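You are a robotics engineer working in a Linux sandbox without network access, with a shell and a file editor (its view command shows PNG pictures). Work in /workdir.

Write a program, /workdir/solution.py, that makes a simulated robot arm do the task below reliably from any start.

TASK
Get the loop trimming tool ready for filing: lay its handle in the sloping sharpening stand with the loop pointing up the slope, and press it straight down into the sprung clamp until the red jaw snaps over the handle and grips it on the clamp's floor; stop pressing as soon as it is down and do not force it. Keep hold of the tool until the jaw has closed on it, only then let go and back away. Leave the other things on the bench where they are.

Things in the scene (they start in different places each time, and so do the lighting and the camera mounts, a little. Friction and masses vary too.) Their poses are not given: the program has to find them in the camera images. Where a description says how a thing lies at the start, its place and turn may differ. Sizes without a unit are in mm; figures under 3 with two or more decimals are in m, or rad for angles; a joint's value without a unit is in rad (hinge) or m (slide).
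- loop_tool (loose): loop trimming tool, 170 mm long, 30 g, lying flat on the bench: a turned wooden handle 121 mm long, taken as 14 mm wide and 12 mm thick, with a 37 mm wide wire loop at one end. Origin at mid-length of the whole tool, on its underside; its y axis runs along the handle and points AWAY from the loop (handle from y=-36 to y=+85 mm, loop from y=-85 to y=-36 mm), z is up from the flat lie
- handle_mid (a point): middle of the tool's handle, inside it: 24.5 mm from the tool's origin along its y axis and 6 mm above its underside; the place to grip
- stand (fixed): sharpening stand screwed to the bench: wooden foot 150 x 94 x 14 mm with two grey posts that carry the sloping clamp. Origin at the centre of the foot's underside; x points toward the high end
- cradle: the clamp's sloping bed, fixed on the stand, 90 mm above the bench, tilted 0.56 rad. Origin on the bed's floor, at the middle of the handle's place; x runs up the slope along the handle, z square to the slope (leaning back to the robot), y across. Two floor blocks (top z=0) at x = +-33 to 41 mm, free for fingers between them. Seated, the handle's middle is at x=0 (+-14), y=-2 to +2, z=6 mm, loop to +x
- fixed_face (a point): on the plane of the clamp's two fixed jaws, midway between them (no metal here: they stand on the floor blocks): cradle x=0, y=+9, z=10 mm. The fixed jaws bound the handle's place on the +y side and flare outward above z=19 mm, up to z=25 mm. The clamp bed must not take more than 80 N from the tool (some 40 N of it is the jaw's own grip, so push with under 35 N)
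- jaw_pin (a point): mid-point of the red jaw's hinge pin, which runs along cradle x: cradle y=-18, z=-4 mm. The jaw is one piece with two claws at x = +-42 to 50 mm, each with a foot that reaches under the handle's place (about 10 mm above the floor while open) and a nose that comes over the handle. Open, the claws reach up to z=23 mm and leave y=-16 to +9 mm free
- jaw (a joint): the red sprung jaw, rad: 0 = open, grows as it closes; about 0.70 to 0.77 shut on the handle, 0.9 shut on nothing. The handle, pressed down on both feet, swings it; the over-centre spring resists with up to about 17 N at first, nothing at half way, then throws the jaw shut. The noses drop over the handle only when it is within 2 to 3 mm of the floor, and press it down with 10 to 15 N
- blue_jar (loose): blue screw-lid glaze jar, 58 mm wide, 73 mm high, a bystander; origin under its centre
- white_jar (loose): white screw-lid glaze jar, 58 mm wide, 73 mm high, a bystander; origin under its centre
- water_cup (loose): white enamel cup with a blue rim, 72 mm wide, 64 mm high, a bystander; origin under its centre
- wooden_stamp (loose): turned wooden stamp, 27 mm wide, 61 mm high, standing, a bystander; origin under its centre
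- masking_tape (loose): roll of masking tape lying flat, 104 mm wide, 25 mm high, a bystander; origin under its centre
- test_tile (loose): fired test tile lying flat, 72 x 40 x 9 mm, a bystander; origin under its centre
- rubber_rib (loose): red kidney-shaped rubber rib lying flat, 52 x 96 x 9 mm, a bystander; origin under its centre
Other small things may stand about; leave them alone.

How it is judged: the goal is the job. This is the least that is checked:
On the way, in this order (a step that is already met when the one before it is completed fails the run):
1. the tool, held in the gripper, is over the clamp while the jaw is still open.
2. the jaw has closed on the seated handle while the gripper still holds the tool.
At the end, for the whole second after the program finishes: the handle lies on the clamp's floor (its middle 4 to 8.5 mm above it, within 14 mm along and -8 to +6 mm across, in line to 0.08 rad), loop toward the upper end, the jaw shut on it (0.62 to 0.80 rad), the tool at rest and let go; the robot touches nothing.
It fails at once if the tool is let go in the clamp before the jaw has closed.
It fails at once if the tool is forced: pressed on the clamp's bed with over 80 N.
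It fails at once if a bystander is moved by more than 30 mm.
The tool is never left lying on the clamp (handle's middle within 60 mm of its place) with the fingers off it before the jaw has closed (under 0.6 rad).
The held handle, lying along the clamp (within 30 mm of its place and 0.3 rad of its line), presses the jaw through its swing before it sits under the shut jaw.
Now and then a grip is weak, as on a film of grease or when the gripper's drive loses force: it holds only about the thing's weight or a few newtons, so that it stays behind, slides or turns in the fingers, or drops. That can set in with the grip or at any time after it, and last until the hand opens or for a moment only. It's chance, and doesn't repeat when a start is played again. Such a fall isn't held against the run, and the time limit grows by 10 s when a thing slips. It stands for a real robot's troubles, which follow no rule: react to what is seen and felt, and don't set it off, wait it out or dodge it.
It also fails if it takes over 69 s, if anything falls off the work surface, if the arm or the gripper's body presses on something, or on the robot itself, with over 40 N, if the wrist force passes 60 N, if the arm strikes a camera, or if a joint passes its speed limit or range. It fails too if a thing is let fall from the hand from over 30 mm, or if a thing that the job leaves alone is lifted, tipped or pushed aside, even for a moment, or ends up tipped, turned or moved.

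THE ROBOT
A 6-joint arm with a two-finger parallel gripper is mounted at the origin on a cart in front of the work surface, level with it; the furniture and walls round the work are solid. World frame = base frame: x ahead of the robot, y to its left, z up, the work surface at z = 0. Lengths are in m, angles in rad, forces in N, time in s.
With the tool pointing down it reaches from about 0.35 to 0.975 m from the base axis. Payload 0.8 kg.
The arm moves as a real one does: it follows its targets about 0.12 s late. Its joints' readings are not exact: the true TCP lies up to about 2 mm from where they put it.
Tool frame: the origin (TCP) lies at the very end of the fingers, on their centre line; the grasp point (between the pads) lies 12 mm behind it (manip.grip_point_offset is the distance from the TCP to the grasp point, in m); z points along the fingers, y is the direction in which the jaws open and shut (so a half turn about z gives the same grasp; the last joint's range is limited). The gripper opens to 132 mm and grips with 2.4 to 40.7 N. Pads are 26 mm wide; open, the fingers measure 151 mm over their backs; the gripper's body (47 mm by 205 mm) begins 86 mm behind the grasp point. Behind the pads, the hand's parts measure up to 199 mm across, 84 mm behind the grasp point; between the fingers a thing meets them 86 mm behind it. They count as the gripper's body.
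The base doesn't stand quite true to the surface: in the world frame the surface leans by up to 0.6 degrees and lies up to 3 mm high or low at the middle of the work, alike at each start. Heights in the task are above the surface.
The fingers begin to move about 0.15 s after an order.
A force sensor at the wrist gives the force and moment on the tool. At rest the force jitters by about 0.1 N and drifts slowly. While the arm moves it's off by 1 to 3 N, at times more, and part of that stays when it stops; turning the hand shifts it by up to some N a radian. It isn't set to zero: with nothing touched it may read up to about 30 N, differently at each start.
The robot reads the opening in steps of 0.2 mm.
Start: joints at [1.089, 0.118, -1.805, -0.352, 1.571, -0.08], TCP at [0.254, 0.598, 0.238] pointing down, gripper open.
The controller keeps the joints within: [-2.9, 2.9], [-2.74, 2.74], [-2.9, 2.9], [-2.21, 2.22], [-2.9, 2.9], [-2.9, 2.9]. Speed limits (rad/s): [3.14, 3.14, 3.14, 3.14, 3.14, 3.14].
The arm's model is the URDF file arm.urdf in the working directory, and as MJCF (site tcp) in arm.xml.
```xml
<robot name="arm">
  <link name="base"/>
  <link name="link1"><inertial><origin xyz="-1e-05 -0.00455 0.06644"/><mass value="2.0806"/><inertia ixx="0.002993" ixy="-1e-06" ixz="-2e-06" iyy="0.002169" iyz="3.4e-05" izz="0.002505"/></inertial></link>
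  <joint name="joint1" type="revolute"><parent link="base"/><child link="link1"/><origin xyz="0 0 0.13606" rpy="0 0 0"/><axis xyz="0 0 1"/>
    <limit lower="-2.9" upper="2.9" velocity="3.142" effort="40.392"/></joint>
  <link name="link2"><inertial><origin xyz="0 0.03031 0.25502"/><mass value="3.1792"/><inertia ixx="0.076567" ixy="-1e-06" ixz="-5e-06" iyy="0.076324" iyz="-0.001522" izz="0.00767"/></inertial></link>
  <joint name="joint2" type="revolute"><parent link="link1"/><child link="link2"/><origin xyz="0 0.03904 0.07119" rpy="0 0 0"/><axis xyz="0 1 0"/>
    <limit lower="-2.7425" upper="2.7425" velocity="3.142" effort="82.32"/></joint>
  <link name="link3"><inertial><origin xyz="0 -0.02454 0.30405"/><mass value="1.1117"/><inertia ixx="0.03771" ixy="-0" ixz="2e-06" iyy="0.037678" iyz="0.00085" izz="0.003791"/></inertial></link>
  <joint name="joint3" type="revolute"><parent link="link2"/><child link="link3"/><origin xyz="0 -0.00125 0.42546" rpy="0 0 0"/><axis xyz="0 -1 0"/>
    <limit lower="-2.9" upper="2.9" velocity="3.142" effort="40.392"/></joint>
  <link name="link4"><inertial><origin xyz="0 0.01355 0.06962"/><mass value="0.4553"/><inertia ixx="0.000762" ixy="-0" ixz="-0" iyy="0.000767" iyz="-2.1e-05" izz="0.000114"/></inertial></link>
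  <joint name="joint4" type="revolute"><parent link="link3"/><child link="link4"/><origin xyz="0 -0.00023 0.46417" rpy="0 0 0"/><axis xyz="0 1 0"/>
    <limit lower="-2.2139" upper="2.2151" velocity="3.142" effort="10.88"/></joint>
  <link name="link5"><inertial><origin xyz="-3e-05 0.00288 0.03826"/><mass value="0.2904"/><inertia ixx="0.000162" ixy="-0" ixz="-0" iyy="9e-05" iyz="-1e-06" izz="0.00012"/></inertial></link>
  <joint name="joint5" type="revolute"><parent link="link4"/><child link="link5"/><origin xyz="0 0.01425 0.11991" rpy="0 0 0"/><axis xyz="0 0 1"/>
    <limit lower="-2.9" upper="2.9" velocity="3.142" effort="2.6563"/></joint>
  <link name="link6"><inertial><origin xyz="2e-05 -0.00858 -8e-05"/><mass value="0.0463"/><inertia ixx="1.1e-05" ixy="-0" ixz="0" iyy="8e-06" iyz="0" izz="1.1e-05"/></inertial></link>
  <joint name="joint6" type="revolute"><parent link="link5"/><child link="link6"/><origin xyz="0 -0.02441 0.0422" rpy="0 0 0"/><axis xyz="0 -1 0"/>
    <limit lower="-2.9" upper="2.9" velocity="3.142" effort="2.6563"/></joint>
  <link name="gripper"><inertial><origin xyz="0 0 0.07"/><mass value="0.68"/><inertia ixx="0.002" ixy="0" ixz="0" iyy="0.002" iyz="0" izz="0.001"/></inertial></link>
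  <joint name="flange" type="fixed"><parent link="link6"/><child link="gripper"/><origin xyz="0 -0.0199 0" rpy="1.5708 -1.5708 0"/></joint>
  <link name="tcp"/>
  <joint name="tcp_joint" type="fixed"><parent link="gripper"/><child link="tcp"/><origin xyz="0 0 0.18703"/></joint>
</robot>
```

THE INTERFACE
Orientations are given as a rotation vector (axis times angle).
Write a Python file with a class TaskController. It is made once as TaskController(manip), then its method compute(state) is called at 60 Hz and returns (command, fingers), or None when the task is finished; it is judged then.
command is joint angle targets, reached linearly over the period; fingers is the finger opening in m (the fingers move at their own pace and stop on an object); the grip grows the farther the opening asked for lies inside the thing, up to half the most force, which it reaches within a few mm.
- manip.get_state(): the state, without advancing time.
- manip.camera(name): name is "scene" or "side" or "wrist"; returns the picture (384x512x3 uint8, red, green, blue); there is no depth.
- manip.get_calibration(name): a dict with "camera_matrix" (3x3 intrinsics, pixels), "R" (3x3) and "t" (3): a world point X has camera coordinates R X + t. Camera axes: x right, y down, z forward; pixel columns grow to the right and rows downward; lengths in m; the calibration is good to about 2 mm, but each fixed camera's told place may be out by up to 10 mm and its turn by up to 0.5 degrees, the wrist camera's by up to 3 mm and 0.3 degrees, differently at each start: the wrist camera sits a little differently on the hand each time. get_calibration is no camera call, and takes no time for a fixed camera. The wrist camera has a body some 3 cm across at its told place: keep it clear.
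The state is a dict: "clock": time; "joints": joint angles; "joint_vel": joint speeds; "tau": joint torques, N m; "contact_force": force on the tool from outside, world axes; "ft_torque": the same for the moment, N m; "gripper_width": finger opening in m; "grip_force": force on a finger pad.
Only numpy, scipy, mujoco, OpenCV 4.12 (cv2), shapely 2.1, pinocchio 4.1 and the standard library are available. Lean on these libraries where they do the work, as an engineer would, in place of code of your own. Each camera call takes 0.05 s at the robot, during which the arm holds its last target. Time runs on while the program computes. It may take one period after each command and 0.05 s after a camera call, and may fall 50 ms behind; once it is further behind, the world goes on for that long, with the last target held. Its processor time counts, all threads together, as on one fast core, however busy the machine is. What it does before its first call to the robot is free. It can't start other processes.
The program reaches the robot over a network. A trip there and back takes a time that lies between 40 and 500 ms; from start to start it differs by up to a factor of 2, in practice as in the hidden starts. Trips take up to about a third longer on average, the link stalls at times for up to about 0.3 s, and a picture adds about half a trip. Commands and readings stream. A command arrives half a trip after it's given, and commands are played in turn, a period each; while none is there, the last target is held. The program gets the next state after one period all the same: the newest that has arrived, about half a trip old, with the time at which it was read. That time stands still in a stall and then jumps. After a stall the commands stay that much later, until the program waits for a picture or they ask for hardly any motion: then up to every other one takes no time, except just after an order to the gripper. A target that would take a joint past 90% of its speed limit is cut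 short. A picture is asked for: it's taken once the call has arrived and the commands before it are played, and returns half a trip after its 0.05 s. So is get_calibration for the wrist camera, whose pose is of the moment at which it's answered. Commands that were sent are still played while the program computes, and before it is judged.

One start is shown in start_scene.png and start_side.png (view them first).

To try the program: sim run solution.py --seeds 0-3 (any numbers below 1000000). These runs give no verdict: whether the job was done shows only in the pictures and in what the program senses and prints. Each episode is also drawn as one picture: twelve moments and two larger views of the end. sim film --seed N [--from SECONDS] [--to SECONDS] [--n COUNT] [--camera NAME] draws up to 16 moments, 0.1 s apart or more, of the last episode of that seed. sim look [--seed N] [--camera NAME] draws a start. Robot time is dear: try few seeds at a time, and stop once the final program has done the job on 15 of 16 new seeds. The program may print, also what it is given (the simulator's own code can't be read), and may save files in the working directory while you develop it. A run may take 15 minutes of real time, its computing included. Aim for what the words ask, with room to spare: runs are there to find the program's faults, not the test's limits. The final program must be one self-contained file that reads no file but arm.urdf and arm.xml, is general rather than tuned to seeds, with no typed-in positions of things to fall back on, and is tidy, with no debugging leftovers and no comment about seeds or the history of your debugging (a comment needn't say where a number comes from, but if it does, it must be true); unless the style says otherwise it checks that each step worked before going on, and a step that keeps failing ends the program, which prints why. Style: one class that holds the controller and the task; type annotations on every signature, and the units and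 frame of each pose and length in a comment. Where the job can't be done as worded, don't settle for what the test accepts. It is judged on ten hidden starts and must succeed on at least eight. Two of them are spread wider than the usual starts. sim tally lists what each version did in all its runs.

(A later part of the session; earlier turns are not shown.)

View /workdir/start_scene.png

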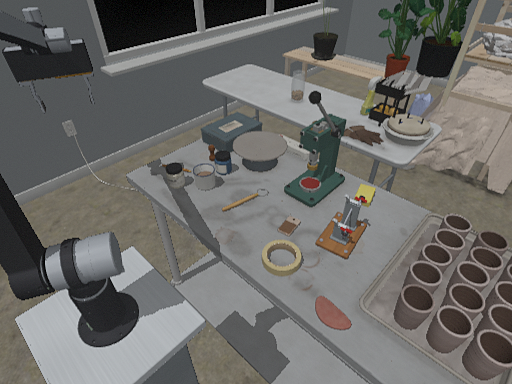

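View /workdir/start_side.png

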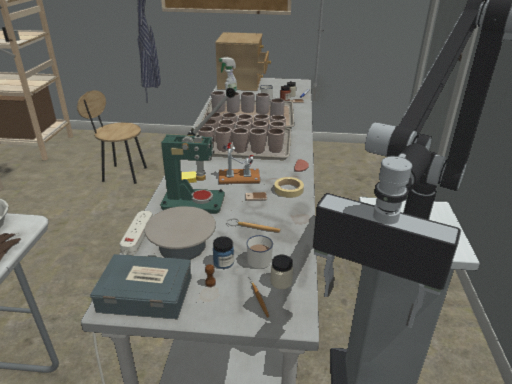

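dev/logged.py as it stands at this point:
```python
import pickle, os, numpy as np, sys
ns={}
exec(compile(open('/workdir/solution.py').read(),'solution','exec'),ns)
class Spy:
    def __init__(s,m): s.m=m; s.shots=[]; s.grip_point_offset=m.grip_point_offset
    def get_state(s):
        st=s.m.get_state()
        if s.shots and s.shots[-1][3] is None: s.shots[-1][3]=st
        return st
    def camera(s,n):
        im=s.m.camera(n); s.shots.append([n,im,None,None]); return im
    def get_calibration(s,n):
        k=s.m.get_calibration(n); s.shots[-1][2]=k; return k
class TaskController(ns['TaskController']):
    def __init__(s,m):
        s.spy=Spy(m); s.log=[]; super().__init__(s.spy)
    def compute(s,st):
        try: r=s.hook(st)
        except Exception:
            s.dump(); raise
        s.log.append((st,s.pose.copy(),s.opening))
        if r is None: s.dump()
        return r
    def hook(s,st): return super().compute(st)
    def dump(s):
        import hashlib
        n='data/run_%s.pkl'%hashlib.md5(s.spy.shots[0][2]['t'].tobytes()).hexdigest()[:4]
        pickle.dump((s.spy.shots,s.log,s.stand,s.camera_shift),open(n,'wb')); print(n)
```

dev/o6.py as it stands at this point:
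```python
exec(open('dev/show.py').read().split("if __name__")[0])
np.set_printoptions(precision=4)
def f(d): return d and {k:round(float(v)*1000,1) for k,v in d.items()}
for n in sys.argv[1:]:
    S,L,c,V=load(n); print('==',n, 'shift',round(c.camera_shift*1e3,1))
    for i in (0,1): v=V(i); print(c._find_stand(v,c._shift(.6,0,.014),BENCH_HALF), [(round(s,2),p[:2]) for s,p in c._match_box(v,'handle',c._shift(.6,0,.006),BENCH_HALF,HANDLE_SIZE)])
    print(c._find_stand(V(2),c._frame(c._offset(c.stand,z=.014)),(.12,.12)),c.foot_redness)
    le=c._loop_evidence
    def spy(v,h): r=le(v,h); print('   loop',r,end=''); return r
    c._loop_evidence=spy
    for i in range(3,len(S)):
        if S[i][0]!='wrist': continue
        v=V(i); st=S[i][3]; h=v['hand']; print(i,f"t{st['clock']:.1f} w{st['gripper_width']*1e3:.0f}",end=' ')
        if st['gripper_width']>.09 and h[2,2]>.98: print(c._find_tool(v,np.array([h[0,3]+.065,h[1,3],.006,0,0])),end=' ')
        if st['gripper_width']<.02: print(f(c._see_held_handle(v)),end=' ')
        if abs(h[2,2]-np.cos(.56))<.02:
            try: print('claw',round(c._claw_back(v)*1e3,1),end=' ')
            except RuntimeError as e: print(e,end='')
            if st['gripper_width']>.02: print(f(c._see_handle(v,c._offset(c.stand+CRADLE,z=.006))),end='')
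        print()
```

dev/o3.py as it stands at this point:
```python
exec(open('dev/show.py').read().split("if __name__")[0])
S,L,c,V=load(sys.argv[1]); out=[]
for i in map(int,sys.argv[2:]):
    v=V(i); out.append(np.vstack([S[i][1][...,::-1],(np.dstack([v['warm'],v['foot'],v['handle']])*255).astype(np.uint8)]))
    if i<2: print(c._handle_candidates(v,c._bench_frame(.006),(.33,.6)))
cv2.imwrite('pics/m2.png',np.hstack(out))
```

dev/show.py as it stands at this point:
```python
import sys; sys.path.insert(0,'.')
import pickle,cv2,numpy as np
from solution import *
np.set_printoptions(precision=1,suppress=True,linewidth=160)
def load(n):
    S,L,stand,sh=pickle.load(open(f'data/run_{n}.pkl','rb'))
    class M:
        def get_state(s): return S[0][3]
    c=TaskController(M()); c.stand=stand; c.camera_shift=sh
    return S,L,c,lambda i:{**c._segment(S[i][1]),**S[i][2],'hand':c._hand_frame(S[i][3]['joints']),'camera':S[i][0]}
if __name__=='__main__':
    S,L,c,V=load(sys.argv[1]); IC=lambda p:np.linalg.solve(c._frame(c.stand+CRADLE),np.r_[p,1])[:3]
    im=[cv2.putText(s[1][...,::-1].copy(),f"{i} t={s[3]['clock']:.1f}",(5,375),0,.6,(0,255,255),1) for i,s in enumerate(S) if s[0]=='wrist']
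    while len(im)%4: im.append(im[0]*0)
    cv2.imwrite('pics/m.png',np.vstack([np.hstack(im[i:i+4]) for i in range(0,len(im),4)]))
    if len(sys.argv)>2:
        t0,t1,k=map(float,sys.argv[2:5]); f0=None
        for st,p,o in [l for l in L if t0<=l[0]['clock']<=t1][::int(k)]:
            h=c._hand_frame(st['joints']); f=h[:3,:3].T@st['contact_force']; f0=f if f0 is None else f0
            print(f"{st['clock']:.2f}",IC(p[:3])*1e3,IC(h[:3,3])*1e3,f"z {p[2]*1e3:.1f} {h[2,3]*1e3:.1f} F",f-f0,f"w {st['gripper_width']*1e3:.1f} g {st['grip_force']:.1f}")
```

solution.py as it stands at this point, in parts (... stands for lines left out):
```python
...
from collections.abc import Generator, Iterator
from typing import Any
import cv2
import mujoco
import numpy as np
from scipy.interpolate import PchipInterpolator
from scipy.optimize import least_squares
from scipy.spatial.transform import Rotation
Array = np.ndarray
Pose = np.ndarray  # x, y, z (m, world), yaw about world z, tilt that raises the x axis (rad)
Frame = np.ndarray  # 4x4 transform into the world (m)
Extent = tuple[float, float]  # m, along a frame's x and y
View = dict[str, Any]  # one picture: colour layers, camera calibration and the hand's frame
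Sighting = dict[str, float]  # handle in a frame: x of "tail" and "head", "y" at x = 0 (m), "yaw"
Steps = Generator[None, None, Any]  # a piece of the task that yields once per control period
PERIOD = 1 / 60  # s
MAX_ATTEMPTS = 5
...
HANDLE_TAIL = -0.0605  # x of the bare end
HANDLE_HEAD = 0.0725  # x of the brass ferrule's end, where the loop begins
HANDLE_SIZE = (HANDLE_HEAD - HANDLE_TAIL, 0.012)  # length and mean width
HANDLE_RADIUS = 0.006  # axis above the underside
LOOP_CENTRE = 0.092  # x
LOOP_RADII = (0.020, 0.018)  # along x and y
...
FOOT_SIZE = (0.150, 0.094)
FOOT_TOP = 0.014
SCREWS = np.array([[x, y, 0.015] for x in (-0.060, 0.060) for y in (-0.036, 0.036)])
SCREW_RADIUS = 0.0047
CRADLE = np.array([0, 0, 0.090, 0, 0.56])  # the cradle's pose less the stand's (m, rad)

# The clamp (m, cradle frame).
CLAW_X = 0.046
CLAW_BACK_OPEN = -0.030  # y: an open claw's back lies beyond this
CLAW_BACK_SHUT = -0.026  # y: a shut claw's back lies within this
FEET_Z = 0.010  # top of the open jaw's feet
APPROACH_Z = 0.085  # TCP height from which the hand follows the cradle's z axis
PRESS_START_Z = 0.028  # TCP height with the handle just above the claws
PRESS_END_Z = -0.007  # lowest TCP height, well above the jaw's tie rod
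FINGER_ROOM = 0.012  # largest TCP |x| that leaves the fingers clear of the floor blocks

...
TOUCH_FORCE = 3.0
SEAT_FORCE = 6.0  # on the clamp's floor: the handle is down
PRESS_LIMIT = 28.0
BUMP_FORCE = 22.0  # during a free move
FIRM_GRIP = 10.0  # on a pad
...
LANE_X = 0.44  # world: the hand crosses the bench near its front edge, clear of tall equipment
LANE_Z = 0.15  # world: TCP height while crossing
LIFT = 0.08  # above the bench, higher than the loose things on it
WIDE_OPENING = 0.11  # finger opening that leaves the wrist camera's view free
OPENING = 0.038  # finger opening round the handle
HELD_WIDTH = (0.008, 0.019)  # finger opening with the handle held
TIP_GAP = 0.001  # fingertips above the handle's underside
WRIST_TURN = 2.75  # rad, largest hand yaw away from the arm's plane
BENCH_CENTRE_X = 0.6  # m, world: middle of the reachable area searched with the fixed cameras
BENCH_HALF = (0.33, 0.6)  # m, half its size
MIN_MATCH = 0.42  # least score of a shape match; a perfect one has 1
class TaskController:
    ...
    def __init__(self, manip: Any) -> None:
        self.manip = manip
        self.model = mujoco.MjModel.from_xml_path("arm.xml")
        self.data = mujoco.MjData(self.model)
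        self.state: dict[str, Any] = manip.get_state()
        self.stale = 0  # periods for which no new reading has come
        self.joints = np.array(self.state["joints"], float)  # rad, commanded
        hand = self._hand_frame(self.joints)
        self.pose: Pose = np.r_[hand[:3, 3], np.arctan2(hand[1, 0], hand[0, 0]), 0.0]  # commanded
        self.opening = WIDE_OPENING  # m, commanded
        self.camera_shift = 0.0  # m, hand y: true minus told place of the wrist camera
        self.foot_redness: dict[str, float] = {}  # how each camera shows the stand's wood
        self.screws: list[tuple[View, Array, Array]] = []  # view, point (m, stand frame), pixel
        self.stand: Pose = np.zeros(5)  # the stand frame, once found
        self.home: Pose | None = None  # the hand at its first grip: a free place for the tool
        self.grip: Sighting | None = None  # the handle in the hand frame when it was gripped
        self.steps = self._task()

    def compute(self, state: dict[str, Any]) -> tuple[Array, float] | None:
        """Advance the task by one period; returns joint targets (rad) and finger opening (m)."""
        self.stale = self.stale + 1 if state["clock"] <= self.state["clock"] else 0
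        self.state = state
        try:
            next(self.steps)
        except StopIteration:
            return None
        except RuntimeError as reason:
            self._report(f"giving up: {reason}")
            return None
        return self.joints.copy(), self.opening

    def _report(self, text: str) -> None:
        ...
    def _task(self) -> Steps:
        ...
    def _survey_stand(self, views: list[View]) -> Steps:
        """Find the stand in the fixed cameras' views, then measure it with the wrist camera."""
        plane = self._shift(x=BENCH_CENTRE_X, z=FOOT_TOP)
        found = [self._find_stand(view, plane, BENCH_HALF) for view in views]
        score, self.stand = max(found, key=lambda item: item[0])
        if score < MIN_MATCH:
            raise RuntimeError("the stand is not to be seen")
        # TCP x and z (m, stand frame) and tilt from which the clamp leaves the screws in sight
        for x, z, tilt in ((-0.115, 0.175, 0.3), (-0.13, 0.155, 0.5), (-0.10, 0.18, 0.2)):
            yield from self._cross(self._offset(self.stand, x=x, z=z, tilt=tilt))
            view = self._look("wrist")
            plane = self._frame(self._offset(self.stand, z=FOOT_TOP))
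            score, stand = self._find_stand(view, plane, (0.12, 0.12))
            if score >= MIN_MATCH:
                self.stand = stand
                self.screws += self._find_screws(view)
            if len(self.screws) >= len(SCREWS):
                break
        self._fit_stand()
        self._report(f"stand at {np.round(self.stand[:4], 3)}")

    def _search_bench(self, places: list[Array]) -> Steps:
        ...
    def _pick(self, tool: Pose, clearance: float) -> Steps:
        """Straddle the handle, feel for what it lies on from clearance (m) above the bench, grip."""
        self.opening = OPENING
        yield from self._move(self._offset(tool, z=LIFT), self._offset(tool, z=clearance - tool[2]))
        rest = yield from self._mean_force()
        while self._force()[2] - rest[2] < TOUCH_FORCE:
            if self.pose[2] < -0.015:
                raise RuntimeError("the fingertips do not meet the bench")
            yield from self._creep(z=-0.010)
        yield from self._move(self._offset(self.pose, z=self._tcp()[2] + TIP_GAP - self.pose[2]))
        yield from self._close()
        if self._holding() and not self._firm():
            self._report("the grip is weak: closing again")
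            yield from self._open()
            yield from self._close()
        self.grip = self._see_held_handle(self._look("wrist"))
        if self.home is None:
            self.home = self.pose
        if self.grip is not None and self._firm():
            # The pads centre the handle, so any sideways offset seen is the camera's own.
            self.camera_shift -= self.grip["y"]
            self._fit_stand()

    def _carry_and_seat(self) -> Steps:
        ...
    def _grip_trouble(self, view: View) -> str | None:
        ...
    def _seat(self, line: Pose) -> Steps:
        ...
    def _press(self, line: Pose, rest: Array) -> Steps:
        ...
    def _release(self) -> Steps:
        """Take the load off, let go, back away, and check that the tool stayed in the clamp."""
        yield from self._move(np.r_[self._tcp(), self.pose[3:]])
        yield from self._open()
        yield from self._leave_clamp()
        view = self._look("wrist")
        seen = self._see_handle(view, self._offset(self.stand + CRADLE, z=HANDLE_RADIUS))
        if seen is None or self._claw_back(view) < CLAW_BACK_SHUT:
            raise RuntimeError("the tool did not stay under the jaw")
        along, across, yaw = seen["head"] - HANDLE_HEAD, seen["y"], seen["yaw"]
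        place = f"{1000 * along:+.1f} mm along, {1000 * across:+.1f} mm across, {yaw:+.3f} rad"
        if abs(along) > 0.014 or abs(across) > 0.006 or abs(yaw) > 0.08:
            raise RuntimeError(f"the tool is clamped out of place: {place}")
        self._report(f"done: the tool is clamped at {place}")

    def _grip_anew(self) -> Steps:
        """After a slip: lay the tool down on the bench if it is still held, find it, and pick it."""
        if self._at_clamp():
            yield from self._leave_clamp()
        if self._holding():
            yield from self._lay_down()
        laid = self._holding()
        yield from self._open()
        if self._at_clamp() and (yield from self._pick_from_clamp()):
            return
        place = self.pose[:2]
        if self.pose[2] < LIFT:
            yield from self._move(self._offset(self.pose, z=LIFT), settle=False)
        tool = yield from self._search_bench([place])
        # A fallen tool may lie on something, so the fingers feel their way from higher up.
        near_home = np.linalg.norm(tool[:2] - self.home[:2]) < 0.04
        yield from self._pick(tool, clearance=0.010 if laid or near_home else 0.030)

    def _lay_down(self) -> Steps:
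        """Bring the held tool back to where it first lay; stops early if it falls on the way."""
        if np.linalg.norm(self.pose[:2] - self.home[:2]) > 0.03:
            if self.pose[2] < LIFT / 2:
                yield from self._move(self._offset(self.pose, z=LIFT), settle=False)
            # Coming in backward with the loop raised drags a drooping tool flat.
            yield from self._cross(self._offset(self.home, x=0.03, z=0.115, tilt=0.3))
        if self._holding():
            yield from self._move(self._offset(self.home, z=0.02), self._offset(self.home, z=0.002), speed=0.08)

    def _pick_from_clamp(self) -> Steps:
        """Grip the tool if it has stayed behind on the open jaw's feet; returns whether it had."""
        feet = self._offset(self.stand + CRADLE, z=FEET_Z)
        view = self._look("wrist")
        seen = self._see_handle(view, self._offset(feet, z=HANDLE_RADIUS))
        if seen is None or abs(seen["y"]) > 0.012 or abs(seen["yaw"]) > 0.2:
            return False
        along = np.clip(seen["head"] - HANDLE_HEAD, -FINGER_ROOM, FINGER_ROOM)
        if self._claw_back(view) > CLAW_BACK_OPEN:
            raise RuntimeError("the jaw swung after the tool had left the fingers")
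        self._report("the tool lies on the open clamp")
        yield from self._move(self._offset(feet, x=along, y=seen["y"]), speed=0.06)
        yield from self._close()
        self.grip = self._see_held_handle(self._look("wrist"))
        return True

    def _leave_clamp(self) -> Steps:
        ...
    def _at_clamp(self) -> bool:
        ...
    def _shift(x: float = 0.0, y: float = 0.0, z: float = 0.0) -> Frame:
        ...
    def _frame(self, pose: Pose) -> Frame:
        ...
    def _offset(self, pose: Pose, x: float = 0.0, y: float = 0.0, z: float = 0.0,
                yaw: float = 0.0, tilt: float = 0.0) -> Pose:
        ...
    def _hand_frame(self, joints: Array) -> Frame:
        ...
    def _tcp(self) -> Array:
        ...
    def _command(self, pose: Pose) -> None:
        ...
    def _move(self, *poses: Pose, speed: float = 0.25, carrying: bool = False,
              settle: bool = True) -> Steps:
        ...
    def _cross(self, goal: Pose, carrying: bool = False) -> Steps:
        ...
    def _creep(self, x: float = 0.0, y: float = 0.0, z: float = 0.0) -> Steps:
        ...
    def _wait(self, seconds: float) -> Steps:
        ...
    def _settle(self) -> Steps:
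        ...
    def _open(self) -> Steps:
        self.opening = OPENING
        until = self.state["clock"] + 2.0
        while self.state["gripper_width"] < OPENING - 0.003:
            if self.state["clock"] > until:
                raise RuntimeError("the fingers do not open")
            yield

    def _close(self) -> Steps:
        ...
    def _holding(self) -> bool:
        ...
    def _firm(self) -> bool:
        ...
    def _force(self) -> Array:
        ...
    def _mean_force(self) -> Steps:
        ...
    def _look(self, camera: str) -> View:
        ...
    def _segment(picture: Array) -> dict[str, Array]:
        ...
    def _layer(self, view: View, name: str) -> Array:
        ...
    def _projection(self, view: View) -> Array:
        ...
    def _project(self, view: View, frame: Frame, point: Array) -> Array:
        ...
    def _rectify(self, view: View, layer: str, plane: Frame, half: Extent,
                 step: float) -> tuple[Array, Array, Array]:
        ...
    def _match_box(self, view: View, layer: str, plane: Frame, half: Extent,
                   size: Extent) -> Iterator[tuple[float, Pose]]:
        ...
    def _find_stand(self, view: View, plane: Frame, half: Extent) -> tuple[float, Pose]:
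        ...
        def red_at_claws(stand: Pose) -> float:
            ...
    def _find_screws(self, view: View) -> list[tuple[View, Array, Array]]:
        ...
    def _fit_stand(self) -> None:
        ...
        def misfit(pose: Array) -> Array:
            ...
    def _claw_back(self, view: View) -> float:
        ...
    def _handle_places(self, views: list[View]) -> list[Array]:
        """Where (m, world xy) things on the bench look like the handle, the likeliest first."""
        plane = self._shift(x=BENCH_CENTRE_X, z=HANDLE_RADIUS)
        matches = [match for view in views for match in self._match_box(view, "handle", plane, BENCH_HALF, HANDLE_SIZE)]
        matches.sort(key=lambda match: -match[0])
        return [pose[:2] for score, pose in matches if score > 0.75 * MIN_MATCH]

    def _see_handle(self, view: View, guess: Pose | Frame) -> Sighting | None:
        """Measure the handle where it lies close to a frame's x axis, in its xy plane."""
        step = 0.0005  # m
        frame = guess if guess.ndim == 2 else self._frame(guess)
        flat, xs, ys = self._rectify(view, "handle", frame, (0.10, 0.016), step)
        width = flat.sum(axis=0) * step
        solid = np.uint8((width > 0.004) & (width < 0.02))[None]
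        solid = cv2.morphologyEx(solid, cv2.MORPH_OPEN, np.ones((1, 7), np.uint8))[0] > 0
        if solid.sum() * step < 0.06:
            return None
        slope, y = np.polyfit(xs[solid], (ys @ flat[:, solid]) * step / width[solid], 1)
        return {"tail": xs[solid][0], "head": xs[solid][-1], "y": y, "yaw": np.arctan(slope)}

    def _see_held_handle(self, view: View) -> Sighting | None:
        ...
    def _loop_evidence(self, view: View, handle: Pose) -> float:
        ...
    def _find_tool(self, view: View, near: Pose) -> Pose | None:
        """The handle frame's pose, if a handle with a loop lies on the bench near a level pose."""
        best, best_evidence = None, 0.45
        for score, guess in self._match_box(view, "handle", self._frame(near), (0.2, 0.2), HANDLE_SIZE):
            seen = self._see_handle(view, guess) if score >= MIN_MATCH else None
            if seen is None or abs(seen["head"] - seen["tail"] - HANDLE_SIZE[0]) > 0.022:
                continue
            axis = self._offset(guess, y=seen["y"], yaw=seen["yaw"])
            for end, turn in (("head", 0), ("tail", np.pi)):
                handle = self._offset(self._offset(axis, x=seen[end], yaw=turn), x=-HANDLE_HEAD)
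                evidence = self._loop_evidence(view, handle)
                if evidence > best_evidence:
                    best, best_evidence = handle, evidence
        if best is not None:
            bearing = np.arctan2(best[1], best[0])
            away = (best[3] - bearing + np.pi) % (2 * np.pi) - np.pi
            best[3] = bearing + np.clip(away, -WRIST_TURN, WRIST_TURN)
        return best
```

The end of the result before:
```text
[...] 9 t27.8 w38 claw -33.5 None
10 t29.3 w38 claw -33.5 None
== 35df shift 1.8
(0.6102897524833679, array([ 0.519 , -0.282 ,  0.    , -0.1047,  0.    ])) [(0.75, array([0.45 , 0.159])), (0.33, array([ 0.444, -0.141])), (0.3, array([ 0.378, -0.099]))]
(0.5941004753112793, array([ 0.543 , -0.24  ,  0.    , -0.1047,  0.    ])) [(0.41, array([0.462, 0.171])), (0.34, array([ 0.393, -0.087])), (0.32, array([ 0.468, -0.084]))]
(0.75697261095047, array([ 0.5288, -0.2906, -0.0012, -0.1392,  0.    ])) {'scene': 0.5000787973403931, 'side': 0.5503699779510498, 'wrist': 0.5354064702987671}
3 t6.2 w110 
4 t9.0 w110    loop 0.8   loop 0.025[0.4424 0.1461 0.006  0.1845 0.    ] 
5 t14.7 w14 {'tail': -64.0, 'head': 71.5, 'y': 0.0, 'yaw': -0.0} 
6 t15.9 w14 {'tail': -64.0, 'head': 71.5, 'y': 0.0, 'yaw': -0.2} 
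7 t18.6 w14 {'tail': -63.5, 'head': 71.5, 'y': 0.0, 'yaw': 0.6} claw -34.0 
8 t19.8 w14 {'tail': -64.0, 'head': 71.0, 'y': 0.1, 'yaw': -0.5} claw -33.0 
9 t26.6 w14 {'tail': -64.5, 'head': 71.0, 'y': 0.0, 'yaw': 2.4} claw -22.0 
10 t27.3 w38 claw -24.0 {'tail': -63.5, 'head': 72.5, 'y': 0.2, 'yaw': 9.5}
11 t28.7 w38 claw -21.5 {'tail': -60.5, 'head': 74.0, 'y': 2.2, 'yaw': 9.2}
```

```bash
cd /workdir; cat > dev/ed.py <<'E'
s=open('/workdir/solution.py').read()
def rep(a,b):
    global s
    assert s.count(a)==1,(s.count(a),a)
    s=s.replace(a,b)
def save(): open('/workdir/solution.py','w').write(s)
E
python - <<'E'
exec(open('dev/ed.py').read())
rep("CLAW_BACK_SHUT = -0.026","CLAW_BACK_SHUT = -0.027")
rep('''        score, self.stand = max(found, key=lambda item: item[0])
        if score < MIN_MATCH:
            raise RuntimeError("the stand is not to be seen")
''','''        found = [stand for score, stand in found if score >= MIN_MATCH]
        if not found:
            raise RuntimeError("the stand is not to be seen")
        self.stand = found[0]
''')
rep('''guess: Pose | Frame) -> Sighting''','''frame: Frame) -> Sighting''')
rep("        frame = guess if guess.ndim == 2 else self._frame(guess)\n","")
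rep("self._see_handle(view, guess) if","self._see_handle(view, self._frame(guess)) if")
rep("self._see_handle(view, self._offset(self.stand + CRADLE, z=HANDLE_RADIUS))","self._see_handle(view, self._frame(self._offset(self.stand + CRADLE, z=HANDLE_RADIUS)))")
rep("self._see_handle(view, self._offset(feet, z=HANDLE_RADIUS))","self._see_handle(view, self._frame(self._offset(feet, z=HANDLE_RADIUS)))")
rep('''        self.steps = self._task()
''','''        self.last_held = self.pose[:2]  # m, world xy: where the fingers last had the tool
        self.steps = self._task()
''')
rep('''        self.state = state
        try:''','''        self.state = state
        if self._holding():
            self.last_held = self._tcp()[:2]
        try:''')
rep('''        place = self.pose[:2]
''','')
rep("self._search_bench([place])","self._search_bench([self.last_held])")
rep('''        self.opening = OPENING
        yield from self._move(self._offset(tool, z=LIFT)''','''        self.opening, self.last_held = OPENING, tool[:2]
        yield from self._move(self._offset(tool, z=LIFT)''')
rep("back to where it first lay; stops early if it falls on the way.","back to where it first lay, unless it falls on the way.")
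rep('''        laid = self._holding()
''','')
rep("if laid or near_home","if near_home")
save()
E
sed -i 's/c._see_handle(v,c._offset(c.stand+CRADLE,z=.006))/c._see_handle(v,c._frame(c._offset(c.stand+CRADLE,z=.006)))/' dev/o6.py
sim run dev/logged.py --seeds 3-6
```

```text
seed 3: ran (28.73 s, 0.57 s of it while the program computed)
  peaks (forces smoothed over 0.04 s; joint_speed as a share of its limit): {'wrist_N': 20.04, 'joint_speed': 0.62}
  printed:
    [ 4.8 s] stand at [ 0.535 -0.287  0.002 -0.01 ]
    [ 7.4 s] tool at [ 0.509  0.108  0.006 -0.32 ]
    [23.2 s] handle down after 10.5 mm, peak 21 N
    [23.7 s] the jaw has shut on the handle
    [27.4 s] done: the tool is clamped at -6.5 mm along, +2.2 mm across, +0.003 rad
    data/run_34fd.pkl
seed 4: ran (28.16 s, 0.56 s of it while the program computed)
  peaks (forces smoothed over 0.04 s; joint_speed as a share of its limit): {'wrist_N': 17.23, 'joint_speed': 0.88}
  printed:
    [ 5.2 s] stand at [ 0.62  -0.221 -0.001 -0.255]
    [ 8.3 s] tool at [ 0.443  0.039  0.006 -0.457]
    [22.5 s] handle down after 11.3 mm, peak 19 N
    [23.1 s] the jaw has shut on the handle
    [26.8 s] done: the tool is clamped at -7.5 mm along, +1.8 mm across, +0.008 rad
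    data/run_e451.pkl
seed 5: ran (28.51 s, 0.56 s of it while the program computed)
  peaks (forces smoothed over 0.04 s; joint_speed as a share of its limit): {'wrist_N': 17.8, 'joint_speed': 0.53}
  printed:
    [ 5.0 s] stand at [ 0.579 -0.276  0.     0.201]
    [ 7.5 s] tool at [0.465 0.109 0.006 0.413]
    [22.9 s] handle down after 10.5 mm, peak 16 N
    [23.4 s] the jaw has shut on the handle
    [27.2 s] done: the tool is clamped at -5.5 mm along, +2.2 mm across, +0.005 rad
    data/run_e65c.pkl
seed 6: ran (30.38 s, 0.57 s of it while the program computed)
  peaks (forces smoothed over 0.04 s; joint_speed as a share of its limit): {'wrist_N': 19.21, 'joint_speed': 0.68}
  printed:
    [ 6.2 s] stand at [ 0.486 -0.234  0.     0.267]
    [ 8.7 s] tool at [0.456 0.051 0.006 0.12 ]
    [24.7 s] handle down after 10.0 mm, peak 16 N
    [25.3 s] the jaw has shut on the handle
    [29.0 s] done: the tool is clamped at -7.5 mm along, +1.5 mm across, +0.007 rad
    data/run_faf5.pkl
seed 3 drawn, picture: /workdir/pics/film_9_3.png
seed 4 drawn, picture: /workdir/pics/film_9_4.png
seed 5 drawn, picture: /workdir/pics/film_9_5.png
seed 6 drawn, picture: /workdir/pics/film_9_6.png
4 run
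```

```bash
cd /workdir; python dev/show.py e451 19.3 25.5 6; cat > dev/o7.py <<'E'
exec(open('dev/show.py').read().split("if __name__")[0])
np.set_printoptions(precision=2)
for n in sys.argv[1:]:
    S,L,c,V=load(n); v=np.array([l[0]['joint_vel'] for l in L]); t=np.array([l[0]['clock'] for l in L]); print(n,np.abs(v).max(0),t[np.abs(v).argmax(0)])
    q=[]; c.joints=L[0][0]['joints'].copy()
    for l in L: c._command(l[1]); q.append(c.joints)
    d=np.abs(np.diff(q,axis=0))*60; print('  cmd',d.max(0),t[d.argmax(0)], 'qmax',np.abs(q).max(0))
E
python dev/o7.py e451 faf5 34fd
```

View /workdir/pics/film_9_4.png

```text
19.30 [-0.9  0.  17.3] [-0.9  0.1 20.5] z 103.0 105.8 F [0. 0. 0.] w 14.0 g 20.3
19.40 [-0.9 -0.  15.9] [-0.8  0.1 19.1] z 101.8 104.6 F [-0.4  0.1  0.5] w 14.0 g 20.3
19.50 [-1.  -0.  14.8] [-0.8  0.  17.7] z 100.9 103.4 F [-0.2  0.1  0.4] w 14.0 g 20.3
19.60 [-1.  -0.  14.3] [-0.9  0.  16.3] z 100.4 102.2 F [-0.3  0.   0.6] w 14.0 g 20.3
19.70 [-1.  -0.  13.8] [-1.  -0.  15.1] z 100.0 101.1 F [-0.4 -0.3  0.1] w 14.0 g 20.3
19.81 [-1.  -0.  13.3] [-1.  -0.  14.4] z 99.6 100.6 F [-0.4  0.5  0.4] w 14.0 g 20.3
19.91 [-1.  -0.  12.8] [-0.9 -0.1 14. ] z 99.2 100.3 F [-0.7  0.4  1.1] w 14.0 g 20.3
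19.98 [-1.1  0.  12.3] [-0.7 -0.1 13.8] z 98.7 100.3 F [-0.6  0.5  2.1] w 14.0 g 20.3
20.08 [-1.2  0.1 11.8] [-0.4 -0.5 13.6] z 98.2 100.2 F [-0.9  0.3  3.6] w 14.0 g 20.3
20.21 [-1.3  0.2 11.3] [-0.2 -0.5 13.3] z 97.7 100.1 F [-1.4  0.7  6.5] w 14.0 g 20.4
20.31 [-1.5  0.3 10.8] [ 0.2 -0.7 13.2] z 97.2 100.1 F [-1.7  0.5  8.4] w 14.0 g 20.4
20.40 [-1.8  0.4 10.3] [ 0.6 -0.8 13.1] z 96.6 100.3 F [-1.9  0.6  9.6] w 14.0 g 20.4
20.49 [-2.1  0.6  9.8] [ 0.9 -0.9 13. ] z 96.0 100.4 F [-2.4  0.5 11. ] w 14.0 g 20.4
20.60 [-2.5  0.8  9.3] [ 1.2 -0.9 12.9] z 95.4 100.5 F [-2.4  0.5 12. ] w 14.0 g 20.4
20.68 [-3.   1.   8.8] [ 1.4 -0.9 12.9] z 94.7 100.5 F [-2.5  0.4 13. ] w 14.0 g 20.4
20.81 [-3.5  1.2  8.3] [ 1.7 -1.  12.8] z 94.0 100.6 F [-2.9  0.4 14.1] w 14.0 g 20.4
20.90 [-4.1  1.4  7.8] [ 1.9 -1.  12.8] z 93.3 100.7 F [-2.4  0.2 14.6] w 14.0 g 20.4
20.99 [-4.7  1.6  7.3] [ 2.  -1.  12.7] z 92.6 100.7 F [-3.1  0.4 16. ] w 14.0 g 20.4
21.10 [-5.3  1.8  6.8] [ 2.3 -1.  12.6] z 91.8 100.8 F [-3.2  0.5 17.2] w 14.0 g 20.4
21.20 [-6.   2.   6.3] [ 2.5 -1.1 12.6] z 91.0 100.9 F [-3.6  0.4 17.8] w 14.0 g 20.4
21.29 [-6.7  2.2  5.8] [ 2.7 -1.1 12.5] z 90.2 100.9 F [-3.5  0.1 19.1] w 14.0 g 20.4
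21.40 [-7.5  2.4  5.3] [ 2.9 -0.9 12.3] z 89.4 100.9 F [-3.4  0.3 18.6] w 14.0 g 20.4
21.50 [-8.3  2.5  4.8] [ 2.9 -0.4 11.9] z 88.5 100.5 F [-2.8  0.6 17.8] w 14.0 g 20.4
21.61 [-9.   2.5  4.3] [ 2.9  0.3 11.3] z 87.7 100.0 F [-1.7  0.3 15.7] w 14.0 g 20.4
21.70 [-9.8  2.4  3.8] [ 2.8  0.9 10.7] z 86.9 99.4 F [-0.6  0.3 13.7] w 14.0 g 20.4
21.77 [-10.6   2.2   3.3] [ 2.8  1.3 10.2] z 86.0 99.0 F [ 0.4  0.8 12.2] w 14.0 g 20.4
21.91 [-11.3   1.8   2.8] [2.6 2.1 9.3] z 85.2 98.1 F [1.6 0.4 9.8] w 14.0 g 20.4
22.00 [-11.8   1.4   2.3] [0.8 2.3 7.8] z 84.5 95.9 F [1.4 0.8 7.4] w 14.0 g 20.4
22.09 [-11.8   1.    1.8] [-2.4  2.   5.4] z 84.1 92.1 F [0.3 0.4 2.3] w 14.0 g 20.3
22.21 [-11.    0.5   1.3] [-6.6  2.4  3. ] z 84.1 87.9 F [0.4 0.5 1.1] w 14.0 g 20.3
22.29 [-9.8  0.1  0.8] [-7.4  2.   2.6] z 84.3 87.1 F [ 1.6 -0.7 -0.3] w 14.0 g 20.3
22.39 [-8.5 -0.3  0.3] [-7.4  1.9  2.5] z 84.6 87.0 F [ 1.2 -0.   2.3] w 14.0 g 20.3
22.50 [-7.2 -0.7 -0.2] [-7.4  2.   2.4] z 84.9 87.0 F [0.4 0.6 5.3] w 14.0 g 20.4
22.61 [-7.  -0.8 -0.3] [-7.4  2.   2.3] z 84.9 86.9 F [-0.2  0.5  9.1] w 14.0 g 20.4
22.69 [-7.  -0.8 -0.3] [-7.4  2.   2.3] z 84.9 86.9 F [-1.1  0.6 12.4] w 14.0 g 20.4
22.79 [-7.  -0.8 -0.3] [-7.4  2.   2.3] z 84.9 86.9 F [-1.1  0.8 12.8] w 14.0 g 20.4
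23.17 [-7.1  0.2  0.6] [-7.4  2.   2.3] z 85.6 86.9 F [-1.4  0.7 12.9] w 14.0 g 20.4
23.27 [-7.4  2.   2.3] [-7.4  2.   2.3] z 86.9 86.9 F [-1.1  0.5 13. ] w 14.0 g 20.4
23.37 [-7.4  2.   2.3] [-7.4  2.   2.3] z 86.9 86.9 F [-1.4  0.3 13. ] w 14.0 g 20.4
23.47 [-7.4  2.   2.3] [-7.4  2.   2.3] z 86.9 86.9 F [-1.   0.5 12.1] w 14.0 g 20.4
23.57 [-7.4  2.   2.3] [-7.4  2.   2.3] z 86.9 86.9 F [-0.7  0.6 12.2] w 14.0 g 20.4
23.67 [-7.4  2.   2.3] [-7.4  2.   2.3] z 86.9 86.9 F [-0.9  0.6 12. ] w 14.0 g 20.4
23.75 [-7.4  2.   2.3] [-7.4  2.   2.3] z 86.9 86.9 F [-0.8  0.7 12. ] w 14.0 g 20.4
23.87 [-7.4  2.   2.3] [-7.4  2.   2.3] z 86.9 86.9 F [-0.7  0.5 12. ] w 14.0 g 20.4
23.98 [-7.4  2.   2.3] [-7.4  2.   2.3] z 86.9 86.9 F [-0.7  0.6 11.9] w 14.0 g 20.4
24.07 [-7.4  2.   2.3] [-7.4  2.   2.3] z 86.9 86.9 F [-0.4  0.7 12.2] w 14.0 g 20.4
24.17 [-7.4  2.   2.3] [-7.4  2.   2.3] z 86.9 86.9 F [-0.9  0.6 12.1] w 14.0 g 20.4
24.26 [-7.4  2.   2.3] [-7.4  2.   2.3] z 86.9 86.9 F [-0.9  0.6 12.1] w 14.0 g 20.4
24.37 [-7.4  2.   2.3] [-7.4  2.   2.3] z 86.9 86.9 F [-0.7  0.8 12.2] w 14.0 g 20.4
24.45 [-7.4  2.   2.3] [-7.4  2.   2.3] z 86.9 86.9 F [-0.8  0.8 12.1] w 14.0 g 20.4
24.56 [-7.4  2.   2.3] [-7.4  2.   2.3] z 86.9 86.9 F [-0.8  0.8 12.2] w 14.0 g 20.4
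24.68 [-7.4  2.   2.3] [-7.4  2.   2.3] z 86.9 86.9 F [-0.8  0.6 12.1] w 14.0 g 20.4
24.76 [-7.4  2.   2.3] [-7.6  2.   2.1] z 86.9 86.6 F [3.3 0.9 6.8] w 14.5 g 0.0
24.88 [-7.4  2.   2.3] [-15.6   0.3  -2.2] z 86.9 78.7 F [-0.8  0.3  0.8] w 31.2 g 0.0
24.97 [-7.4  2.   2.4] [-12.7  -0.2  -0.7] z 86.9 81.5 F [-0.2 -0.6  0.2] w 37.0 g 0.0
25.07 [-7.4  2.   3.5] [-12.9   0.6  -1. ] z 87.9 81.1 F [ 0.3 -0.2 -1. ] w 37.9 g 0.0
25.18 [-7.4  2.   6.7] [-13.3   1.3  -0.9] z 90.6 81.0 F [-0.7  0.4 -0.2] w 37.9 g 0.0
25.26 [-7.4  2.  12.3] [-10.7   1.4   0.9] z 95.4 83.9 F [-0.2  0.6  0.2] w 37.9 g 0.0
25.37 [-7.4  2.  20.3] [-8.3  1.5  4.5] z 102.1 88.3 F [-0.4  0.2 -0.3] w 37.9 g 0.0
25.48 [-7.4  2.  30.1] [-3.5  1.7 11.8] z 110.5 97.0 F [-0.5 -0.2  0.4] w 37.9 g 0.0
e451 [1.16 0.9  0.91 2.75 1.11 1.57] [15.84  9.07 15.65 15.76 15.92 15.73]
  cmd [1.18 0.93 1.   3.04 0.9  1.66] [15.51  8.81 15.42 15.47 15.56 15.46] qmax [1.08 0.59 2.68 1.62 1.73 0.43]
faf5 [1.54 0.93 0.72 1.66 1.38 2.15] [ 7.42  2.53 16.6  16.64 16.94  7.48]
  cmd [1.57 0.96 0.77 1.84 1.42 2.21] [ 7.17  9.07 16.38 16.43 16.52  7.18] qmax [1.08 0.91 2.68 1.39 2.07 1.29]
34fd [1.42 0.87 0.7  1.9  1.12 1.91] [15.8  14.93 15.66 15.74 15.99 15.76]
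  cmd [1.44 0.98 0.75 2.01 1.16 1.91] [15.41 14.81 15.23 15.32 15.43 15.33] qmax [1.08 0.81 2.66 1.51 1.95 0.78]
```

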